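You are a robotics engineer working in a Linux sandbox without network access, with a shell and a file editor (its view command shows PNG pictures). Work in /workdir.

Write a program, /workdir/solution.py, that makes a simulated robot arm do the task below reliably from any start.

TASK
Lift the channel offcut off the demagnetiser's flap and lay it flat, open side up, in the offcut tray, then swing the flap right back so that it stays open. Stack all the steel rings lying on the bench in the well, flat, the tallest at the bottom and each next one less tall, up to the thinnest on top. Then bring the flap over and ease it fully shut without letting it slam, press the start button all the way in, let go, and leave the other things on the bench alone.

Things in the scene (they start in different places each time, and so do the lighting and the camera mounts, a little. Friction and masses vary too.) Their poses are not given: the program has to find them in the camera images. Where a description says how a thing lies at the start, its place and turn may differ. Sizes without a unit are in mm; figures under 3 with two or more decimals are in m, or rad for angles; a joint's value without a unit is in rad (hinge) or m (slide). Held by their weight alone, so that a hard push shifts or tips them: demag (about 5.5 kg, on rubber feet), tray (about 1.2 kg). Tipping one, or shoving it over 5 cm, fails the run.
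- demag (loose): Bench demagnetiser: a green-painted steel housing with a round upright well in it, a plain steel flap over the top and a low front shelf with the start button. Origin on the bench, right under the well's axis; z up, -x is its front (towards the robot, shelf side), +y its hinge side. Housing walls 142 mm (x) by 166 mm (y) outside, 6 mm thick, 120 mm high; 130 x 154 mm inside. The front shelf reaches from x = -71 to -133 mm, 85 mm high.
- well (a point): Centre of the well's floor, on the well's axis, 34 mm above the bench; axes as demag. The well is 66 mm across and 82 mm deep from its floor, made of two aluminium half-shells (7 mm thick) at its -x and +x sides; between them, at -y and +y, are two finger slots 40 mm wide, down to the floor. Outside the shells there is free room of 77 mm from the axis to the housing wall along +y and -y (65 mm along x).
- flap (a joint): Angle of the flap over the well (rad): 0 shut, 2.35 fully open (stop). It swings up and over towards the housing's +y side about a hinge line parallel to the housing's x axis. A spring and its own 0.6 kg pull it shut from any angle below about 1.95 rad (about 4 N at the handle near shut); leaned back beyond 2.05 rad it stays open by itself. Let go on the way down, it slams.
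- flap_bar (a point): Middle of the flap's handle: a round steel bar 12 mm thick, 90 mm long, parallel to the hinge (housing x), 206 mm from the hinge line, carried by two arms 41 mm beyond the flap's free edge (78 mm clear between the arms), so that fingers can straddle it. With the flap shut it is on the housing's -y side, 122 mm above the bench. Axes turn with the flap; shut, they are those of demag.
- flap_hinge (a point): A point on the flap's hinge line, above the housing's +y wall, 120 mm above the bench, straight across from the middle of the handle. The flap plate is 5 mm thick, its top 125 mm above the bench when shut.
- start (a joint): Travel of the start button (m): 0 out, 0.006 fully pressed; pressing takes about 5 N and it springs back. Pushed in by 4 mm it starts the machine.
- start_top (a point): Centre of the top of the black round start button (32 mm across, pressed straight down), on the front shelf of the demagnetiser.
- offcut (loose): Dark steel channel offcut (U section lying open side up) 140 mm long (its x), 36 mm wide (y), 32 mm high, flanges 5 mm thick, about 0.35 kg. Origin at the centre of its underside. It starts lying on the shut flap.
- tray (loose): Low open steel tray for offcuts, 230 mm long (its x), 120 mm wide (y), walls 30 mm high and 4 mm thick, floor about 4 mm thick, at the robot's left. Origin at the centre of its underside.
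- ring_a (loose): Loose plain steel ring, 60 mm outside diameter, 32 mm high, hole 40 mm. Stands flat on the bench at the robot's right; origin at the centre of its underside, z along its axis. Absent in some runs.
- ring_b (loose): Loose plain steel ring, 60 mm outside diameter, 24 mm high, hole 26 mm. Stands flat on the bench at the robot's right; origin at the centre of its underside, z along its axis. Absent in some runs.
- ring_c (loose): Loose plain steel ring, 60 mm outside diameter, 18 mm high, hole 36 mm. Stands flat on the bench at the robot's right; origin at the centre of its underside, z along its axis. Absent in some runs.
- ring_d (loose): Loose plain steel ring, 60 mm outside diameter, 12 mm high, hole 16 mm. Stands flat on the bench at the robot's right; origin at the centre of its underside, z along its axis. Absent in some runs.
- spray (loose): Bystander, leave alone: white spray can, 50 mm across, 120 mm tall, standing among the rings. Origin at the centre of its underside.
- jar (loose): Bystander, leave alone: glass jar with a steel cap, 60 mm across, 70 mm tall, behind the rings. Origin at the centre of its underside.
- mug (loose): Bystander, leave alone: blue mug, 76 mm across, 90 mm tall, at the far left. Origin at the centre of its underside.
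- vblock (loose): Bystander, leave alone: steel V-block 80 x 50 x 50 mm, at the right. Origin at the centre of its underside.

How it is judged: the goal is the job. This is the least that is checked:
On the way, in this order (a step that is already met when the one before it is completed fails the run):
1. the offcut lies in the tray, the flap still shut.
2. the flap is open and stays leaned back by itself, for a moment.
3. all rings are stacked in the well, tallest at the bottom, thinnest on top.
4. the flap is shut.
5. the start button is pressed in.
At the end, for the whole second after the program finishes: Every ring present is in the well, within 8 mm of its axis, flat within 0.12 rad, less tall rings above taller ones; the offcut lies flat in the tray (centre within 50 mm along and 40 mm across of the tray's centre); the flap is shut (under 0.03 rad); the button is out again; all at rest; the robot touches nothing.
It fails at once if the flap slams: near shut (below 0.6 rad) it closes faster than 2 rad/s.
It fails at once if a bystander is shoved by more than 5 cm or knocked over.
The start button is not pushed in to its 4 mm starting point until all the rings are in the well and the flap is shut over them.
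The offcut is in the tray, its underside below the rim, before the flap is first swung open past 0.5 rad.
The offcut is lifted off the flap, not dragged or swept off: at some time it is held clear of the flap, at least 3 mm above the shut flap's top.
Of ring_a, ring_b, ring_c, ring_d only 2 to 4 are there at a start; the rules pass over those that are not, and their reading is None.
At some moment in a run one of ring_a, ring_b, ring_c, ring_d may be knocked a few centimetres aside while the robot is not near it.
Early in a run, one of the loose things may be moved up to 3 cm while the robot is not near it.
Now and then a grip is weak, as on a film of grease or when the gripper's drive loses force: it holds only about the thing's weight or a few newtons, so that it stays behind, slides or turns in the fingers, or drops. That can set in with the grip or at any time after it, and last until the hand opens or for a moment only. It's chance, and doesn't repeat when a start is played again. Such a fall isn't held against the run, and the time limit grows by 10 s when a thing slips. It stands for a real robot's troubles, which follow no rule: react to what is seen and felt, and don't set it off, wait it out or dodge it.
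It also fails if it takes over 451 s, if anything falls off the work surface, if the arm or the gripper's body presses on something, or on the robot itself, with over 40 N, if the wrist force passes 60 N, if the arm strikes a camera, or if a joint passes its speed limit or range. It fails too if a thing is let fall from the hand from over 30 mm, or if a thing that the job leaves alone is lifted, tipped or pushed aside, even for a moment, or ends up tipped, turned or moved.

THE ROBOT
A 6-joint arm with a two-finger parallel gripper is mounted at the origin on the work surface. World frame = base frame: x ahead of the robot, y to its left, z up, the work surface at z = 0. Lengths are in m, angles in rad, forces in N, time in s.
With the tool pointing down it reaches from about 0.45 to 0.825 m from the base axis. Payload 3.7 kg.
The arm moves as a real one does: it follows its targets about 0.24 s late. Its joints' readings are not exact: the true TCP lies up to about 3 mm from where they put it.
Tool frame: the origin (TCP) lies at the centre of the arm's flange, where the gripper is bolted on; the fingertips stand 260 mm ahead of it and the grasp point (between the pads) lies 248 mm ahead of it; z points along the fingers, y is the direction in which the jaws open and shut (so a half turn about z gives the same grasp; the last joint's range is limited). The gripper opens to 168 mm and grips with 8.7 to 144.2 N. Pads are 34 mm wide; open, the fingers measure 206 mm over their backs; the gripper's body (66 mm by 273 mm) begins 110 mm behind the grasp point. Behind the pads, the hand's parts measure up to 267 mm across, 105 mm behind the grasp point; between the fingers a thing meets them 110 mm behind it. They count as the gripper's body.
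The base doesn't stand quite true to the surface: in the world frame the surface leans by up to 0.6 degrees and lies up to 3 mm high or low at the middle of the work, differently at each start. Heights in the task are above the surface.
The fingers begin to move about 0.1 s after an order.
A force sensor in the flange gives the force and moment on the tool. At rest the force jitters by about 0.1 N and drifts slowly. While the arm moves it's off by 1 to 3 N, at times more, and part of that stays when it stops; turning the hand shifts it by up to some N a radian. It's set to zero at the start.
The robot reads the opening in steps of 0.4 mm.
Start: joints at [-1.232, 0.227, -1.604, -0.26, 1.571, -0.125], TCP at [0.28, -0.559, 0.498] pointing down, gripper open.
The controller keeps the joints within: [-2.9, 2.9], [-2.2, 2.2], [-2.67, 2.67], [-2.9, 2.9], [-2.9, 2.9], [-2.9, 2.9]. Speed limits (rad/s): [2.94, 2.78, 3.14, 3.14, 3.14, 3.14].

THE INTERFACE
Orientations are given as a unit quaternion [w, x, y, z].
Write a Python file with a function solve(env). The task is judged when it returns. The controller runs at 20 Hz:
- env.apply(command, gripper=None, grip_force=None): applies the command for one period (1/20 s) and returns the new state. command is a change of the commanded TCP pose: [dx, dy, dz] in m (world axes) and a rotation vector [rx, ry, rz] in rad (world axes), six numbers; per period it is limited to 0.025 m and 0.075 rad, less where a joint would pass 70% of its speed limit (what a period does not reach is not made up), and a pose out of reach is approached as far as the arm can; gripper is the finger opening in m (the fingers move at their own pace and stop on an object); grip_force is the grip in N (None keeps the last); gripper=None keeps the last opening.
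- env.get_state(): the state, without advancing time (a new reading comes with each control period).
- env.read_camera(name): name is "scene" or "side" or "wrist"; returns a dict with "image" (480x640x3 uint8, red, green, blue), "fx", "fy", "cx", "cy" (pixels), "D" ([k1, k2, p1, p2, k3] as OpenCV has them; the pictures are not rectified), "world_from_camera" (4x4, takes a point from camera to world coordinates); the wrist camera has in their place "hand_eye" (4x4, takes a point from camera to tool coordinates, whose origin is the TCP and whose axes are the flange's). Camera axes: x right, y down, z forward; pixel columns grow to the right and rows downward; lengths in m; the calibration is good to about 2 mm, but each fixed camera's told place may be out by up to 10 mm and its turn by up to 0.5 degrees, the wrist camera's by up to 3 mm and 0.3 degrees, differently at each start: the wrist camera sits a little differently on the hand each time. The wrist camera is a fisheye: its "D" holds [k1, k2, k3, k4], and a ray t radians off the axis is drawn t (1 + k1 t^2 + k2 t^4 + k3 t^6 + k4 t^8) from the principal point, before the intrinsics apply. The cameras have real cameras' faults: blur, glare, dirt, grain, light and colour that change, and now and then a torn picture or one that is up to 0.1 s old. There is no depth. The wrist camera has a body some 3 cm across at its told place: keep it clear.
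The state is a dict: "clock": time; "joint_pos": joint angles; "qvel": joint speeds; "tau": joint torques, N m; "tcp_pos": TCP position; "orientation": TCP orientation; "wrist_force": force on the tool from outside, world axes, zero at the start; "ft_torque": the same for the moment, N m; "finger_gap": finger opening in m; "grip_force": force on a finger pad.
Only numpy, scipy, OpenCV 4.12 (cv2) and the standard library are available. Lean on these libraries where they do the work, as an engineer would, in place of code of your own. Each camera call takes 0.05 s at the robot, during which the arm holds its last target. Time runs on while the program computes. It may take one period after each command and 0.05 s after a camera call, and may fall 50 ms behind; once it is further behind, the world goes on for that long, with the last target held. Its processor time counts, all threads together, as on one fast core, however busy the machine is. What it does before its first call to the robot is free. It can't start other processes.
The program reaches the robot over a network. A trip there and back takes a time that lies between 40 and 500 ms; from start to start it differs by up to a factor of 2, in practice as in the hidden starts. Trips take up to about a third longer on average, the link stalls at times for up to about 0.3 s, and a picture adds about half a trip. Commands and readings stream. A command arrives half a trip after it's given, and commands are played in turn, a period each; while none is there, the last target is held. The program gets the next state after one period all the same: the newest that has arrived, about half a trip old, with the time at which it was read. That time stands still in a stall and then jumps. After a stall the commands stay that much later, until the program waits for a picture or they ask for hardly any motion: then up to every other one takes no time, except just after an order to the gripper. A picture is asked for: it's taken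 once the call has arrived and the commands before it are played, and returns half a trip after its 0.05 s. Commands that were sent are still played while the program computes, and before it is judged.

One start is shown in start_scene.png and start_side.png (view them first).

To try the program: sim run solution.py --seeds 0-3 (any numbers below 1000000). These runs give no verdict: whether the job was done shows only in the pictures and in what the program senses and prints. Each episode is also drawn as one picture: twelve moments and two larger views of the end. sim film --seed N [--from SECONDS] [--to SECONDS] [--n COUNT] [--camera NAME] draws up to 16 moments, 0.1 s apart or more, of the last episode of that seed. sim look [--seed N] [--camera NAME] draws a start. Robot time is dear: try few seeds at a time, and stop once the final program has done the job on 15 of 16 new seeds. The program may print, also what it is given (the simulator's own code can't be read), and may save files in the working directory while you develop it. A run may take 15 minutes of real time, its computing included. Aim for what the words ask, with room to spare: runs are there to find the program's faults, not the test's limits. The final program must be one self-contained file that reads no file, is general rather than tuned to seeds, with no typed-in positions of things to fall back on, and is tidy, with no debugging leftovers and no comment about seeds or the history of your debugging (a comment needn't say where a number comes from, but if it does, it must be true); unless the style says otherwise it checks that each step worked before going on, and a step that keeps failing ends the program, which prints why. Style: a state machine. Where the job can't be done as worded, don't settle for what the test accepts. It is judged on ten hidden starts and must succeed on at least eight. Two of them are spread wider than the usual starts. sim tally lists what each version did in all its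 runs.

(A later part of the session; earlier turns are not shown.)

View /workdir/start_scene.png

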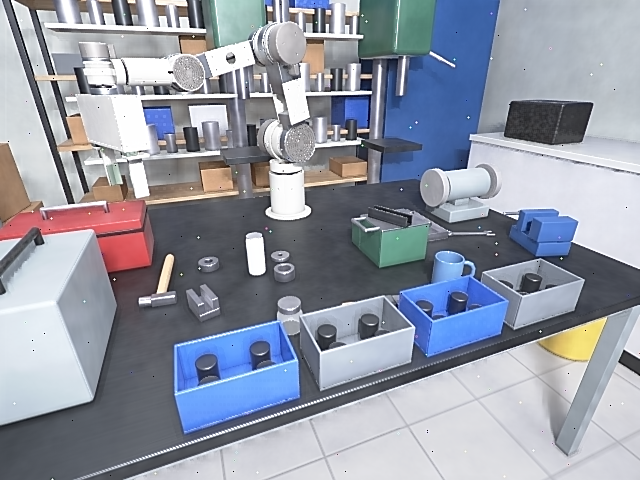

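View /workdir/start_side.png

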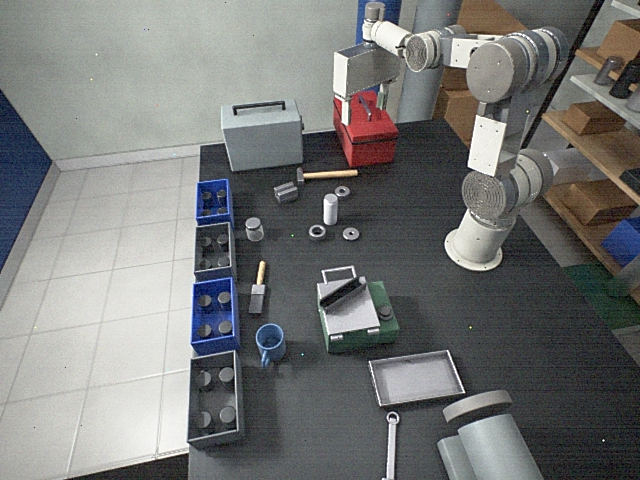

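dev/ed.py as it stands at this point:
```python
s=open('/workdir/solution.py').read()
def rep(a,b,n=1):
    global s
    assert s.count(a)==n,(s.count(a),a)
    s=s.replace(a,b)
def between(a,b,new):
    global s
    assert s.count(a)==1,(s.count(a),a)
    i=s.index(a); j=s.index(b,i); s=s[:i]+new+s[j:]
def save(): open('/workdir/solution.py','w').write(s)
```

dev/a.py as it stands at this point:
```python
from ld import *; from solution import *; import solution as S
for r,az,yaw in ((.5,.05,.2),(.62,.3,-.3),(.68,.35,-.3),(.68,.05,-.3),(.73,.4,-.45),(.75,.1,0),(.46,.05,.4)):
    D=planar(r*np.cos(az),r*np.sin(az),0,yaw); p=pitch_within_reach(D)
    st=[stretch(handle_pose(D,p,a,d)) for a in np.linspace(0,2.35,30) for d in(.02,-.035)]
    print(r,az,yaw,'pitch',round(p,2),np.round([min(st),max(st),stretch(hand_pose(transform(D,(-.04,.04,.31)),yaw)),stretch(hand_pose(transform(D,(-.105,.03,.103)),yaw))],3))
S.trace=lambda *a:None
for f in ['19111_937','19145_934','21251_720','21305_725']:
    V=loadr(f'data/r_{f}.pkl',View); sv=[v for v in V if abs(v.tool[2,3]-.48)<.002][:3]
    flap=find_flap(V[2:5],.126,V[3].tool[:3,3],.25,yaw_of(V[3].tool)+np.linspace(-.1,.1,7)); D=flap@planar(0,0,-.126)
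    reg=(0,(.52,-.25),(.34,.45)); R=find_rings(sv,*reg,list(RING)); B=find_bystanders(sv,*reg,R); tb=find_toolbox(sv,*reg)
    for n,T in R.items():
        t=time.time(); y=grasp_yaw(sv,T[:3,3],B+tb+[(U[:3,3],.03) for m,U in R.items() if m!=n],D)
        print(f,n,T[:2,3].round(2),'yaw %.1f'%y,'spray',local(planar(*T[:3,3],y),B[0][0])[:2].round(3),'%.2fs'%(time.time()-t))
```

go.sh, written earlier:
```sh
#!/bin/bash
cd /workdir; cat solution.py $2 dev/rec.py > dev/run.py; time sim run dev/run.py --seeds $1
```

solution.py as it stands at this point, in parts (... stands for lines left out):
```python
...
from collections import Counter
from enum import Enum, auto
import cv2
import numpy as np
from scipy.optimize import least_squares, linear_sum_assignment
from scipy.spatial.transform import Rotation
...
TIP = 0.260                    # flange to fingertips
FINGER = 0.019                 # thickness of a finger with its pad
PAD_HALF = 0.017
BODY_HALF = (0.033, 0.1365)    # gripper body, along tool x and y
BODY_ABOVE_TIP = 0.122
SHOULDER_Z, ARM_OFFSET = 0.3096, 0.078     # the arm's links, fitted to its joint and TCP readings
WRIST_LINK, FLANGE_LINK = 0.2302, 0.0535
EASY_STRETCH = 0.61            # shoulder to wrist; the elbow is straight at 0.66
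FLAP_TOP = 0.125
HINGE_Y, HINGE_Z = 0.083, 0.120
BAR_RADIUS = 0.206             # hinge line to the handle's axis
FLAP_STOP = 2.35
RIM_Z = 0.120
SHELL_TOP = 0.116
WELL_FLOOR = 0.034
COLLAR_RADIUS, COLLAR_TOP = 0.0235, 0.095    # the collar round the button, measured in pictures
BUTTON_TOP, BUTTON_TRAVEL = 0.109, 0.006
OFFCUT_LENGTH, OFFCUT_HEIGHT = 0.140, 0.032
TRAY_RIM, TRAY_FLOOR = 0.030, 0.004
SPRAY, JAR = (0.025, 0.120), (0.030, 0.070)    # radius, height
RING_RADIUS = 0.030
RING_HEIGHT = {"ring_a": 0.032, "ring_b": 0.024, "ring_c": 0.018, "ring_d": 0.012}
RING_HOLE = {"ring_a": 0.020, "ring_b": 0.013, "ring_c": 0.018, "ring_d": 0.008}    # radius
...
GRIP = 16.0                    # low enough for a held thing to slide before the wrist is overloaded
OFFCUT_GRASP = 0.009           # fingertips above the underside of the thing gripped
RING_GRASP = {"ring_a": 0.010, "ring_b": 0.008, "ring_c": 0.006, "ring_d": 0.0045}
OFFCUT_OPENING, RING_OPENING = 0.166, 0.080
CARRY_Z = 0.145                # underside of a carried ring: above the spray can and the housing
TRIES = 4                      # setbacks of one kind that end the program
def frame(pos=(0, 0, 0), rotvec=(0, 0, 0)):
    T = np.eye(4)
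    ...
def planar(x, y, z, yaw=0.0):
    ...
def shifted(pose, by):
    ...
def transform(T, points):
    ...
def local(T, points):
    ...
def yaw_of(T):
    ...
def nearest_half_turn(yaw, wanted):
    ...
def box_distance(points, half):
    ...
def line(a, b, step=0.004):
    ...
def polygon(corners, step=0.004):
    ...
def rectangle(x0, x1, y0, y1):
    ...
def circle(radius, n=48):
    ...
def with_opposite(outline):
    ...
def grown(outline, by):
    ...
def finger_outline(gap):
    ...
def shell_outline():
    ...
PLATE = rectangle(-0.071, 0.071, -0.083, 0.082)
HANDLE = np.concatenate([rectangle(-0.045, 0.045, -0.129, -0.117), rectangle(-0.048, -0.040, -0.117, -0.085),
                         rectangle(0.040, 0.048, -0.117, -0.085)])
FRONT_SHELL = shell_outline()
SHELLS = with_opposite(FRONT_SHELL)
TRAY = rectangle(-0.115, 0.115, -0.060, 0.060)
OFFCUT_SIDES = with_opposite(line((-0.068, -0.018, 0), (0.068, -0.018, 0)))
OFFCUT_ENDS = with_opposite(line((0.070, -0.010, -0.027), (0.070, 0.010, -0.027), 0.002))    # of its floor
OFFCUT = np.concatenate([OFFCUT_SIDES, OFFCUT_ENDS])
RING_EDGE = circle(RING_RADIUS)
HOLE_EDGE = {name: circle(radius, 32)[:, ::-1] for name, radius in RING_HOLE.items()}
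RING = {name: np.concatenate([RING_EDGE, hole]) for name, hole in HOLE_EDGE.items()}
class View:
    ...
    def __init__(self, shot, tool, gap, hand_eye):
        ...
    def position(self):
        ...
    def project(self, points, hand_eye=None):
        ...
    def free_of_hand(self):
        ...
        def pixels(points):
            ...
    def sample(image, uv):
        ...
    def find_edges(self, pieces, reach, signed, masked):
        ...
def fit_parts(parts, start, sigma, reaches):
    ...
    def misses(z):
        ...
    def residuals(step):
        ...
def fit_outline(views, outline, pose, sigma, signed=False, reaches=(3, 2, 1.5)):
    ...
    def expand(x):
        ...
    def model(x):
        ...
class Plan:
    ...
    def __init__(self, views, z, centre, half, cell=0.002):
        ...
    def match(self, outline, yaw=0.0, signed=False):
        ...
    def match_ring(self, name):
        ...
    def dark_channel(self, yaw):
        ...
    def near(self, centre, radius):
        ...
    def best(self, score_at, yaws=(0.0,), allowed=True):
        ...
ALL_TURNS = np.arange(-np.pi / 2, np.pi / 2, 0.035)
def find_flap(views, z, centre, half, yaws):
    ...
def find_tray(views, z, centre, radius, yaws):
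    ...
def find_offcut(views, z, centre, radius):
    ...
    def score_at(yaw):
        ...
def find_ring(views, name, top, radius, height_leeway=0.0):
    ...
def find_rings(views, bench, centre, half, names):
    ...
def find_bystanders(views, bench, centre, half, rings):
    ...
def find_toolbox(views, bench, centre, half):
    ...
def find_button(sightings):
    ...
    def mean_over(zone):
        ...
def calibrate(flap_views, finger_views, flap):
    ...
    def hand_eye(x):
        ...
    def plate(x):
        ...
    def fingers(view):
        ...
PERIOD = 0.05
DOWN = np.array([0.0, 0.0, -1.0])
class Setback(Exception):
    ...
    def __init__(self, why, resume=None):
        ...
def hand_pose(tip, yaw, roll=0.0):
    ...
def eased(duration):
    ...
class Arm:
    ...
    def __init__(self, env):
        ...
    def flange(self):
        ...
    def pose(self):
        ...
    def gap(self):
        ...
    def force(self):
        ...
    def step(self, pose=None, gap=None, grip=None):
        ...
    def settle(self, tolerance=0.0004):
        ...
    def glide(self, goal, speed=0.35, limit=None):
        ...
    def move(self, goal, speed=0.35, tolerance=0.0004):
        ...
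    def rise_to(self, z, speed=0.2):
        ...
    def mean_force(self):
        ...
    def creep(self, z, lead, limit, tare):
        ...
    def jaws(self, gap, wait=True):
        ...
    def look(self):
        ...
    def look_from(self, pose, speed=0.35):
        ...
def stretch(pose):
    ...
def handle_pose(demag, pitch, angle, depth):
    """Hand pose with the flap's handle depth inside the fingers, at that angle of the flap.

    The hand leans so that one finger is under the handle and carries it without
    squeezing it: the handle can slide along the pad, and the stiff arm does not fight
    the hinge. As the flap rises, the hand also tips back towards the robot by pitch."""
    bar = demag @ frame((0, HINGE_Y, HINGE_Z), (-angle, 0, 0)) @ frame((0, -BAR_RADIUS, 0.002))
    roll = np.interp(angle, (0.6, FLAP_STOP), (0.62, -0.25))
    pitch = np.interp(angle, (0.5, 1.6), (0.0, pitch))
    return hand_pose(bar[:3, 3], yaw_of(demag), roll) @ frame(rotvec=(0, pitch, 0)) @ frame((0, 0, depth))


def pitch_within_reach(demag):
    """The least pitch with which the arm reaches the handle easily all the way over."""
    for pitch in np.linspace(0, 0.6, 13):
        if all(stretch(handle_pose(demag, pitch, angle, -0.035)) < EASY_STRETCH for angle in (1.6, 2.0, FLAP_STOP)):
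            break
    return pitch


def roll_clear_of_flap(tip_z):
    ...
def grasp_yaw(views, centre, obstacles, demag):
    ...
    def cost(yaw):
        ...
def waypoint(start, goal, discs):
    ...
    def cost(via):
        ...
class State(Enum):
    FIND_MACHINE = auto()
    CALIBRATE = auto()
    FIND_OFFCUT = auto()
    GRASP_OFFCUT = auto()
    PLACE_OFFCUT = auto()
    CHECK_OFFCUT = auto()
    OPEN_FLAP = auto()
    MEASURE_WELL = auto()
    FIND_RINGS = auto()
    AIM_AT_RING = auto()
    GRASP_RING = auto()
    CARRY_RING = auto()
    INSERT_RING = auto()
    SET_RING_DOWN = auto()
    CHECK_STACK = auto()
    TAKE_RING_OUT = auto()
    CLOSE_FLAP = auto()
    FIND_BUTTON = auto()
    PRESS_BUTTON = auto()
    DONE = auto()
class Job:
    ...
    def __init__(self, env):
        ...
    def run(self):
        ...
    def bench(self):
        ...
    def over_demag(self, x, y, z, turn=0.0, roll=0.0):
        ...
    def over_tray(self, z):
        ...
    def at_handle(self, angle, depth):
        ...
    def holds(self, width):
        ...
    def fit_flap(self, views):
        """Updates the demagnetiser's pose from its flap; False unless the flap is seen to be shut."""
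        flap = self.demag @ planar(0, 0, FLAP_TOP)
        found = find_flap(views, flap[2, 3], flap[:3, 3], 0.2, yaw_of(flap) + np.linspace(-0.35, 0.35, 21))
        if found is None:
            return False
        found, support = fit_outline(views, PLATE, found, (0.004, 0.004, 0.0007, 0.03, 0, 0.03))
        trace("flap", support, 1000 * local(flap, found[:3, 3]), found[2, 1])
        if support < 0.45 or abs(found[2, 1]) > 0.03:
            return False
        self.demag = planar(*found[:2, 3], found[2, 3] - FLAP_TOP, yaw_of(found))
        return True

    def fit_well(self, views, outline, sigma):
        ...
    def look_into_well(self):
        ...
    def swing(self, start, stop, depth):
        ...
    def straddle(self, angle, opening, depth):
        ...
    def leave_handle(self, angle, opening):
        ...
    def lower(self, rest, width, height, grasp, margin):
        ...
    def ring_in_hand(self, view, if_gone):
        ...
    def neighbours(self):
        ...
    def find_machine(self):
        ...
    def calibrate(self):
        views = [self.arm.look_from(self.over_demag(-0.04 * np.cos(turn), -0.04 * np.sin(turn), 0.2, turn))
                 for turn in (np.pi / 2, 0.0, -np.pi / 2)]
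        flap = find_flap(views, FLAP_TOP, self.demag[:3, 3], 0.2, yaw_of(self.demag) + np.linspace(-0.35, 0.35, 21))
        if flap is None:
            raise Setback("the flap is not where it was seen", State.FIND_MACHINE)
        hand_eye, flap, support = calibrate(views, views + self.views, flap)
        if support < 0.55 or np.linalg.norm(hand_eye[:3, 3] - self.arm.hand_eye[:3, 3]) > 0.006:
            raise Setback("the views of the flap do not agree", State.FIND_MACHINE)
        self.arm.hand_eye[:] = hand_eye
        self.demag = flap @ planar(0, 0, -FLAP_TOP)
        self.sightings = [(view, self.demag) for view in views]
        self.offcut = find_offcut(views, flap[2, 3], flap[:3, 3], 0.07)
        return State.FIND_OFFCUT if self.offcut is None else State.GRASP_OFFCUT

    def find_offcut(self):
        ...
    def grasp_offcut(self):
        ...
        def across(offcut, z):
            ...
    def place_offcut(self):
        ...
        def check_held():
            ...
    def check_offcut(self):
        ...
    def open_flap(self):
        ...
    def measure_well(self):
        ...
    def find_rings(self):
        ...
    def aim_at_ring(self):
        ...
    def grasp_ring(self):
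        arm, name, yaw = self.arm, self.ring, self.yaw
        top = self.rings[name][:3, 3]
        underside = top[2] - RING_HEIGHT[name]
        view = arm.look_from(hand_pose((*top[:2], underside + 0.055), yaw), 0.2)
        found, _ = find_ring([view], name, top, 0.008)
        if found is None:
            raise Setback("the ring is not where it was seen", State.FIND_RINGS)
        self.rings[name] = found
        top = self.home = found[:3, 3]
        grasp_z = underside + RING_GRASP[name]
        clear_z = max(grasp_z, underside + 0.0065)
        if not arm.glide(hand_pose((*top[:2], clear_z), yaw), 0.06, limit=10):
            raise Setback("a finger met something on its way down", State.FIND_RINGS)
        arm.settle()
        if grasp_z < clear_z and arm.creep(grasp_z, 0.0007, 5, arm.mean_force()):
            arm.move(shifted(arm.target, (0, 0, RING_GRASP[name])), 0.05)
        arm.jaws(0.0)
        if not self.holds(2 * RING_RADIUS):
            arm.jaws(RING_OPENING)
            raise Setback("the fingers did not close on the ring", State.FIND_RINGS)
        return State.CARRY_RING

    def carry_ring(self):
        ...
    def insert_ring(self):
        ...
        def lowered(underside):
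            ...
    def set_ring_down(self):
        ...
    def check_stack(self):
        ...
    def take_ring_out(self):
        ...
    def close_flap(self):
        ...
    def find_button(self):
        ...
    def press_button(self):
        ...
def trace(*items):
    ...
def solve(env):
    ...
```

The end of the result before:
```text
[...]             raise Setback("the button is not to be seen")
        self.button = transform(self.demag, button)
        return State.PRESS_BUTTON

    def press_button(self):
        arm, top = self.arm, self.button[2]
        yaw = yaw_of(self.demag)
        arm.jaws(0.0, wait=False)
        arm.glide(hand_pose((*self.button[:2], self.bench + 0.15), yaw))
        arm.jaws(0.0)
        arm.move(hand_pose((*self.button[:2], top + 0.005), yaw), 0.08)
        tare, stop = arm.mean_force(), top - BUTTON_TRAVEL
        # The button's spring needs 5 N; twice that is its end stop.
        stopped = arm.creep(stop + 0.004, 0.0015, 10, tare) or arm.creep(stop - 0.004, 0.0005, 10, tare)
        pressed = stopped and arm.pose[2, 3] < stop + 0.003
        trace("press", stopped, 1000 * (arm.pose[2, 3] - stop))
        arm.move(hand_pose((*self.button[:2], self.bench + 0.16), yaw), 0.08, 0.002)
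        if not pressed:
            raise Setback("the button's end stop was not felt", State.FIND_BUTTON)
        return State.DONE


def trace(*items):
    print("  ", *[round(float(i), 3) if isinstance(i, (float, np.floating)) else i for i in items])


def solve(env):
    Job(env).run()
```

```bash
cd /workdir; cat > dev/e6.py <<'E'
from ed import *
rep('''    roll = np.interp(angle, (0.6, FLAP_STOP), (0.62, -0.25))
''','''    last_roll = np.interp(pitch, (0.3, 0.65), (-0.25, 0.05))    # standing more upright also saves reach
    roll = np.interp(angle, (0.6, FLAP_STOP), (0.62, last_roll))
''')
rep("np.linspace(0, 0.6, 13)","np.linspace(0, 0.65, 14)")
rep('''        found, _ = find_ring([view], name, top, 0.008)
        if found is None:
            raise Setback("the ring is not where it was seen", State.FIND_RINGS)
        self.rings[name] = found
        top = self.home = found[:3, 3]
''','''        found, score = find_ring([view], name, top, 0.008)
        if score < 0.3:
            raise Setback("the ring is not where it was seen", State.FIND_RINGS)
        if found is not None:    # else it is partly hidden, and the earlier look is the better one
            self.rings[name] = found
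        top = self.home = self.rings[name][:3, 3]
''')
rep("abs(found[2, 1]) > 0.03:","abs(found[2, 1]) > 0.04:")
rep("self.arm.hand_eye[:3, 3]) > 0.006","self.arm.hand_eye[:3, 3]) > 0.008")
save()
E
python3 dev/e6.py && python3 dev/a.py | head -7 && dev/go.sh 111,121,122,129 > c.log 2>&1; grep -v "flap match\|  [0-9.]* [A-Z_]*$" c.log
```

```text
0.5 0.05 0.2 pitch 0.0 [0.398 0.509 0.383 0.187]
0.62 0.3 -0.3 pitch 0.35 [0.285 0.585 0.491 0.338]
0.68 0.35 -0.3 pitch 0.45 [0.321 0.597 0.54  0.4  ]
0.68 0.05 -0.3 pitch 0.25 [0.418 0.607 0.527 0.375]
0.73 0.4 -0.45 pitch 0.65 [0.304 0.615 0.592 0.468]
0.75 0.1 0 pitch 0.2 [0.535 0.609 0.574 0.428]
0.46 0.05 0.4 pitch 0.0 [0.331 0.528 0.358 0.155]
seed 111: ran (202.17 s, 3.32 s of it while the program computed)
  peaks (forces smoothed over 0.04 s; joint_speed as a share of its limit): {'wrist_N': 16.56, 'joint_speed': 0.43}
  printed:
       tray match 0.888 0.921
       calibration [-0.5463  0.9204 -0.5647  0.3215  0.8874 11.8947  0.8408  0.9751 -0.869   0.1966 -0.7335 -0.6944  1.0999] 0.932
       offcut 1.004 0.849 [0.6337 0.1747 0.1564] 0.716
       offcut 0.98 0.708 [0.6299 0.1769 0.1564] 0.72
       tray match 0.436 1.0
       tray [-0.5808 -0.0747 -0.5647]
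       lowered True -0.056 0.14
       offcut 0.973 0.909 [0.4304 0.4203 0.0354] 0.04
       flap 0.799 [ 0.4352 -0.2857  0.2488] -0.001
       pitch 0.15
       well 0.927 [ -1.0181   0.3381 116.5115] 0.0
       spot 0.957 ['a 0.28 24.0', 'b 0.48 20.8', 'c 0.89 18.8', 'd 0.44 16.1'] [ 0.494  -0.258   0.0322]
       spot 0.916 ['a 0.79 33.1', 'b 0.39 28.3', 'c 0.31 22.1', 'd 0.31 10.9'] [ 0.648  -0.212   0.0322]
       spot 0.382 ['a 0.14 32.5', 'b 0.17 24.3', 'c 0.18 18.4', 'd 0.17 12.5'] [0.584  0.188  0.0322]
       bystander 0.839 [ 0.558  -0.19    0.1202]
       bystander 0.844 [ 0.746  -0.204   0.0702]
       ring ring_a 0.973 1.0 [-0.0017  0.0016  0.    ]
       ring ring_a 0.977 0.975 [-0.0006 -0.0002  0.    ]
       in hand 0.912 [-0.0487  0.4849  0.911 ] 0.018 0.061
       in hand 0.612 [0.1129 0.4509 1.0305] 0.018 0.061
       well 0.854 [ -0.1971   0.3855 116.    ] 0.0
       lowered True -0.644 0.061
       ring ring_a 0.512 0.937 [ 0.0001  0.0001 -0.004 ]
       ring ring_c 0.974 1.0 [-0.0005  0.0006  0.    ]
       ring ring_c 0.978 1.0 [-0.0007 -0.0003  0.    ]
       in hand 0.919 [ 0.0663 -0.188   1.0277] 0.002 0.06
       in hand 0.701 [0.1468 0.1317 0.3982] 0.004 0.06
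       well 0.958 [  0.1301  -0.2518 116.    ] 0.0
       lowered True -1.097 0.06
       ring ring_c 0.55 0.856 [ 0.0005  0.0002 -0.0039]
       ring ring_a 0.772 0.815 [-0.0016  0.0003  0.    ]
       spot 0.406 ['b 0.16 24.3', 'd 0.20 13.2'] [0.584  0.188  0.0242]
       well 0.0 [  0.   0. 116.] 0.0
       flap 0.77 [ 1.172  -0.728   0.1026] 0.004
       button 0.363 [-107.   30.   95.]
       press True -0.504
    Done: ring_a, ring_c stacked, flap shut, start button pressed
    saved data/r_21706_970.pkl cpu 9.2 wall apply 188 cam 25 (27)
seed 121: ran (289.7 s, 4.53 s of it while the program computed)
  peaks (forces smoothed over 0.04 s; joint_speed as a share of its limit): {'wrist_N': 18.08, 'joint_speed': 0.46}
  printed:
       tray match 0.856 0.935
       calibration [-0.6654  2.2802 -0.4993  0.5592  1.2085 14.3744  0.6656 -1.7023 -1.7396  0.5324  0.1256 -1.6904  0.167 ] 0.888
       offcut 0.932 0.861 [0.5192 0.1482 0.1565] -0.133
       offcut 0.779 0.579 [0.5182 0.1484 0.1565] -0.148
    GRASP_OFFCUT: the offcut slipped out of the fingers
       flap 0.82 [-0.752   0.1821  0.2965] -0.009
       offcut 1.039 0.939 [0.5194 0.148  0.1568] -0.154
       offcut 0.798 0.544 [0.5196 0.1491 0.1568] -0.199
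       tray match 0.383 0.849
       tray [-4.9732  1.0105 -0.2028]
       lowered True 0.798 0.141
       offcut 1.022 1.0 [0.5144 0.3845 0.0358] 0.074
       flap 0.761 [ 1.4888 -0.5214  0.2264] 0.005
       pitch 0.0
       well 0.885 [ -1.0895   0.3873 116.4717] 0.001
       spot 0.943 ['a 0.78 31.0', 'b 0.40 27.9', 'c 0.32 26.0', 'd 0.31 11.3'] [ 0.576  -0.11    0.0325]
       spot 0.933 ['a 0.27 28.1', 'b 0.41 22.7', 'c 0.79 16.0', 'd 0.47 14.6'] [ 0.52   -0.26    0.0325]
       spot 0.907 ['a 0.27 30.2', 'b 0.80 20.9', 'c 0.50 18.7', 'd 0.48 13.8'] [ 0.452  -0.51    0.0325]
       spot 0.9 ['a 0.12 32.2', 'b 0.34 22.5', 'c 0.33 13.6', 'd 0.83 10.1'] [ 0.618  -0.368   0.0325]
       spot 0.359 ['a 0.19 31.8', 'b 0.22 23.7', 'c 0.28 17.1', 'd 0.24 12.7'] [0.538  0.172  0.0325]
       bystander 0.784 [ 0.38   -0.326   0.1205]
       bystander 0.82 [ 0.692  -0.318   0.0705]
       ring ring_a 0.973 0.975 [-0.0016  0.0014  0.    ]
       ring ring_a 0.976 0.95 [-0.0004 -0.0003  0.    ]
       in hand 0.793 [-0.1576 -0.458   0.4683] 0.004 0.061
       in hand 0.598 [0.1732 0.6759 1.3517] 0.023 0.061
       well 0.938 [  0.0423   0.5099 116.    ] 0.0
       lowered True -0.38 0.061
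       ring ring_a 0.511 0.955 [ 0.0001 -0.0004 -0.0037]
       ring ring_b 0.973 1.0 [0.0011 0.0006 0.    ]
       ring ring_b 0.928 0.969 [-0.0006 -0.      0.    ]
       in hand 0.898 [ 0.2742  0.3143 -0.4783] 0.018 0.058
       in hand 0.628 [ 0.9253 -0.0732 -0.1309] 0.004 0.058
       well 0.896 [  0.0239  -0.2431 116.    ] 0.0
       lowered True 0.418 0.058
       ring ring_b 0.414 0.825 [ 0.0011  0.0001 -0.0032]
       ring ring_a 0.346 0.231 [-0.006   0.0043  0.    ]
       ring ring_c 0.973 0.988 [-0.0002  0.0009  0.    ]
       ring ring_d 0.976 1.0 [-0.0004  0.0009  0.    ]
       ring ring_c 0.977 1.0 [-0.0006 -0.0004  0.    ]
       in hand 0.812 [0.2468 0.2625 0.9321] 0.004 0.06
       in hand 0.596 [0.0949 0.6839 0.9816] 0.044 0.06
       well 0.896 [ -0.0804  -0.0386 116.    ] 0.0
       lowered True -0.618 0.06
       ring ring_c 0.402 0.738 [ 0.0011 -0.0008 -0.0038]
       ring ring_b 0.554 0.469 [-0.0021 -0.0007  0.    ]
       ring ring_d 0.967 1.0 [0.0008 0.0008 0.    ]
       ring ring_d 0.972 1.0 [-0.0005 -0.0002  0.    ]
       in hand 0.83 [0.1512 0.4458 0.6671] 0.016 0.059
       in hand 0.717 [0.3256 0.3879 0.612 ] 0.023 0.059
       well 0.875 [  0.0012  -0.066  116.    ] 0.0
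       lowered True -0.055 0.059
       ring ring_d 0.55 0.994 [ 0.0007 -0.0004 -0.0027]
       ring ring_c 0.097 0.344 [0.0005 0.0007 0.    ]
       well 0.0 [  0.   0. 116.] 0.0
       flap 0.801 [ 0.9141 -0.9662  0.1922] 0.009
       button 0.232 [-107.   30.   95.]
       press True -1.055
    Done: ring_a, ring_b, ring_c, ring_d stacked, flap shut, start button pressed
    saved data/r_21836_974.pkl cpu 12.6 wall apply 300 cam 41 (36)
seed 122: ran (58.18 s, 5.07 s of it while the program computed)
  peaks (forces smoothed over 0.04 s; joint_speed as a share of its limit): {'wrist_N': 1.93, 'joint_speed': 0.5}
  printed:
       tray match 0.782 0.736
       calibration [-0.8731  0.5925 -2.6362  0.8892  1.6231  4.3298  0.5092  0.8171 -0.6144 -2.0565  0.8509 -1.0777 -3.297 ] 0.886
       offcut 0.466 0.452 [0.6131 0.0504 0.1544] -0.714
       offcut 0.277 0.333 [0.6126 0.0502 0.1544] -0.716
    GRASP_OFFCUT: the offcut is not where it was seen
       flap 0.915 [-0.4292  0.1909  0.1916] -0.011
       offcut 0.316 0.381 [0.6126 0.0502 0.1546] -0.718
    FIND_OFFCUT: the offcut is not lying on the flap
       offcut 0.169 0.248 [0.415  0.4032 0.0336] 1.554
    CHECK_OFFCUT: the offcut is not lying flat in the tray
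       flap 0.874 [-0.0998 -0.1463  0.1103] -0.01
       offcut 0.314 0.388 [0.6127 0.0499 0.1547] -0.716
    FIND_OFFCUT: the offcut is not lying on the flap
       offcut 0.16 0.217 [0.5093 0.4108 0.0337] -1.549
    CHECK_OFFCUT: the offcut is not lying flat in the tray
       flap 0.864 [-0.0382 -0.0699  0.0867] -0.008
       offcut 0.313 0.354 [0.6123 0.0503 0.1548] -0.714
    FIND_OFFCUT: the offcut is not lying on the flap
       offcut 0.159 0.281 [0.515  0.4107 0.0338] 1.212
    CHECK_OFFCUT: the offcut is not lying flat in the tray
       flap 0.877 [0.0352 0.1089 0.0746] -0.009
       offcut 0.314 0.339 [0.6124 0.0503 0.1548] -0.716
    FIND_OFFCUT: the offcut is not lying on the flap
    Stopped: FIND_OFFCUT keeps failing: the offcut is not lying on the flap
    saved data/r_21558_972.pkl cpu 8.9 wall apply 48 cam 16 (13)
seed 129: ran (285.25 s, 3.99 s of it while the program computed)
  peaks (forces smoothed over 0.04 s; joint_speed as a share of its limit): {'wrist_N': 16.28, 'joint_speed': 0.46}
  printed:
       tray match 0.824 0.974
       calibration [ 0.1448  0.9787  1.8991  3.6869  0.2529 14.1433  0.5258  1.1955  0.9894 -1.46    1.8192 -0.7305 -1.845 ] 0.893
       offcut 1.066 0.885 [0.6676 0.0415 0.1589] 0.102
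       offcut 1.002 0.929 [0.6677 0.0417 0.1589] 0.104
       tray match 0.434 1.0
       tray [ 3.697  -1.7777  1.8991]
       lowered True 0.425 0.14
       offcut 1.111 0.716 [0.4806 0.3132 0.0379] -0.062
       flap 0.906 [ 0.3953 -0.0877  0.2691] -0.002
       pitch 0.0
       well 0.958 [ -0.6675   0.2909 116.4935] 0.0
       spot 0.949 ['a 0.69 31.5', 'b 0.41 25.4', 'c 0.42 23.8', 'd 0.24 12.8'] [ 0.658  -0.144   0.0347]
       spot 0.931 ['a 0.27 27.8', 'b 0.75 21.1', 'c 0.44 18.7', 'd 0.41 14.4'] [ 0.56   -0.39    0.0347]
       spot 0.865 ['a 0.18 32.3', 'b 0.30 21.6', 'c 0.27 14.2', 'd 0.74 7.5'] [ 0.41   -0.358   0.0347]
       spot 0.85 ['a 0.24 30.0', 'b 0.37 23.8', 'c 0.72 16.0', 'd 0.43 13.8'] [ 0.538  -0.202   0.0347]
       spot 0.396 ['a 0.14 32.3', 'b 0.18 23.8', 'c 0.17 17.4', 'd 0.22 12.6'] [0.814  0.048  0.0347]
       spot 0.362 ['a 0.26 32.6', 'b 0.26 24.2', 'c 0.23 18.5', 'd 0.24 10.9'] [ 0.72   -0.434   0.0347]
       bystander 0.769 [ 0.47   -0.252   0.1227]
       bystander 0.7 [ 0.782  -0.144   0.0727]
       ring ring_a 0.976 1.0 [-0.0017  0.0021  0.    ]
       ring ring_c 0.104 0.144 [0.048  0.0011 0.    ]
       ring ring_a 0.978 0.975 [-0.0002 -0.0001  0.    ]
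    CARRY_RING: the ring slipped out of the fingers
       ring ring_a 0.977 1.0 [-0.0081  0.0033  0.    ]
       ring ring_c 0.085 0.103 [0.0463 0.0022 0.    ]
       ring ring_a 0.974 0.988 [-0.0002 -0.0002  0.    ]
       in hand 0.925 [-0.0273 -0.4905  0.4102] 0.016 0.059
       in hand 0.653 [0.286  0.6899 1.4024] 0.037 0.059
       well 0.958 [ -0.05     0.6353 116.    ] 0.0
       lowered True 0.019 0.059
       ring ring_a 0.371 0.938 [ 0.0002 -0.0005 -0.0041]
       ring ring_b 0.973 1.0 [0.0007 0.0008 0.    ]
       ring ring_d 0.888 1.0 [0.0006 0.001  0.    ]
       ring ring_b 0.979 0.975 [-0.0003 -0.      0.    ]
       in hand 0.918 [ 0.0983 -0.4013  0.2399] 0.008 0.059
       in hand 0.745 [0.4113 0.2685 0.1892] 0.018 0.059
       well 0.854 [  0.2079  -0.3154 116.    ] 0.0
       lowered True 0.476 0.059
       ring ring_b 0.448 0.825 [ 0.0003 -0.0002 -0.0038]
       ring ring_a 0.322 0.371 [-0.0038  0.0003  0.    ]
       ring ring_c 0.975 1.0 [-0.0002  0.0009  0.    ]
       ring ring_c 0.977 1.0 [-0.0002 -0.0002  0.    ]
       in hand 0.904 [ 0.6181 -0.1217 -1.3703] 0.032 0.06
       in hand 0.695 [ 1.2207  0.8102 -0.2263] 0.029 0.06
       well 0.896 [ -0.0166  -0.1622 116.    ] 0.0
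       lowered True 3.381 0.06
       ring ring_c 0.583 0.875 [-0.0004 -0.0009 -0.0043]
       ring ring_b 0.556 0.558 [-0.0026 -0.0001  0.    ]
       ring ring_d 0.969 1.0 [-0.0001 -0.0016  0.    ]
       ring ring_d 0.966 1.0 [-0.0003  0.      0.    ]
       in hand 0.926 [ 0.0211 -0.0769  0.3903] 0.005 0.06
       in hand 0.753 [0.1271 0.4739 0.1742] 0.012 0.06
       well 0.854 [  0.0608   0.0952 116.    ] 0.0
       lowered True -0.262 0.06
       ring ring_d 0.669 1.0 [ 0.0004 -0.0005 -0.0025]
       ring ring_c 0.091 0.59 [-0.0008 -0.0002  0.    ]
       well 0.0 [  0.0658  -0.005  116.    ] 0.0
       flap 0.821 [ 0.6776 -0.9517  0.1894] 0.001
       button 0.348 [-105.   32.   95.]
       press True -1.732
    Done: ring_a, ring_b, ring_c, ring_d stacked, flap shut, start button pressed
    saved data/r_21832_973.pkl cpu 11.7 wall apply 297 cam 40 (37)
seed 111 drawn, picture: /workdir/pics/film_24_111.png
seed 121 drawn, picture: /workdir/pics/film_24_121.png
seed 122 drawn, picture: /workdir/pics/film_24_122.png
seed 129 drawn, picture: /workdir/pics/film_24_129.png
4 run

real	5m57.610s
user	0m0.025s
sys	0m0.013s
```

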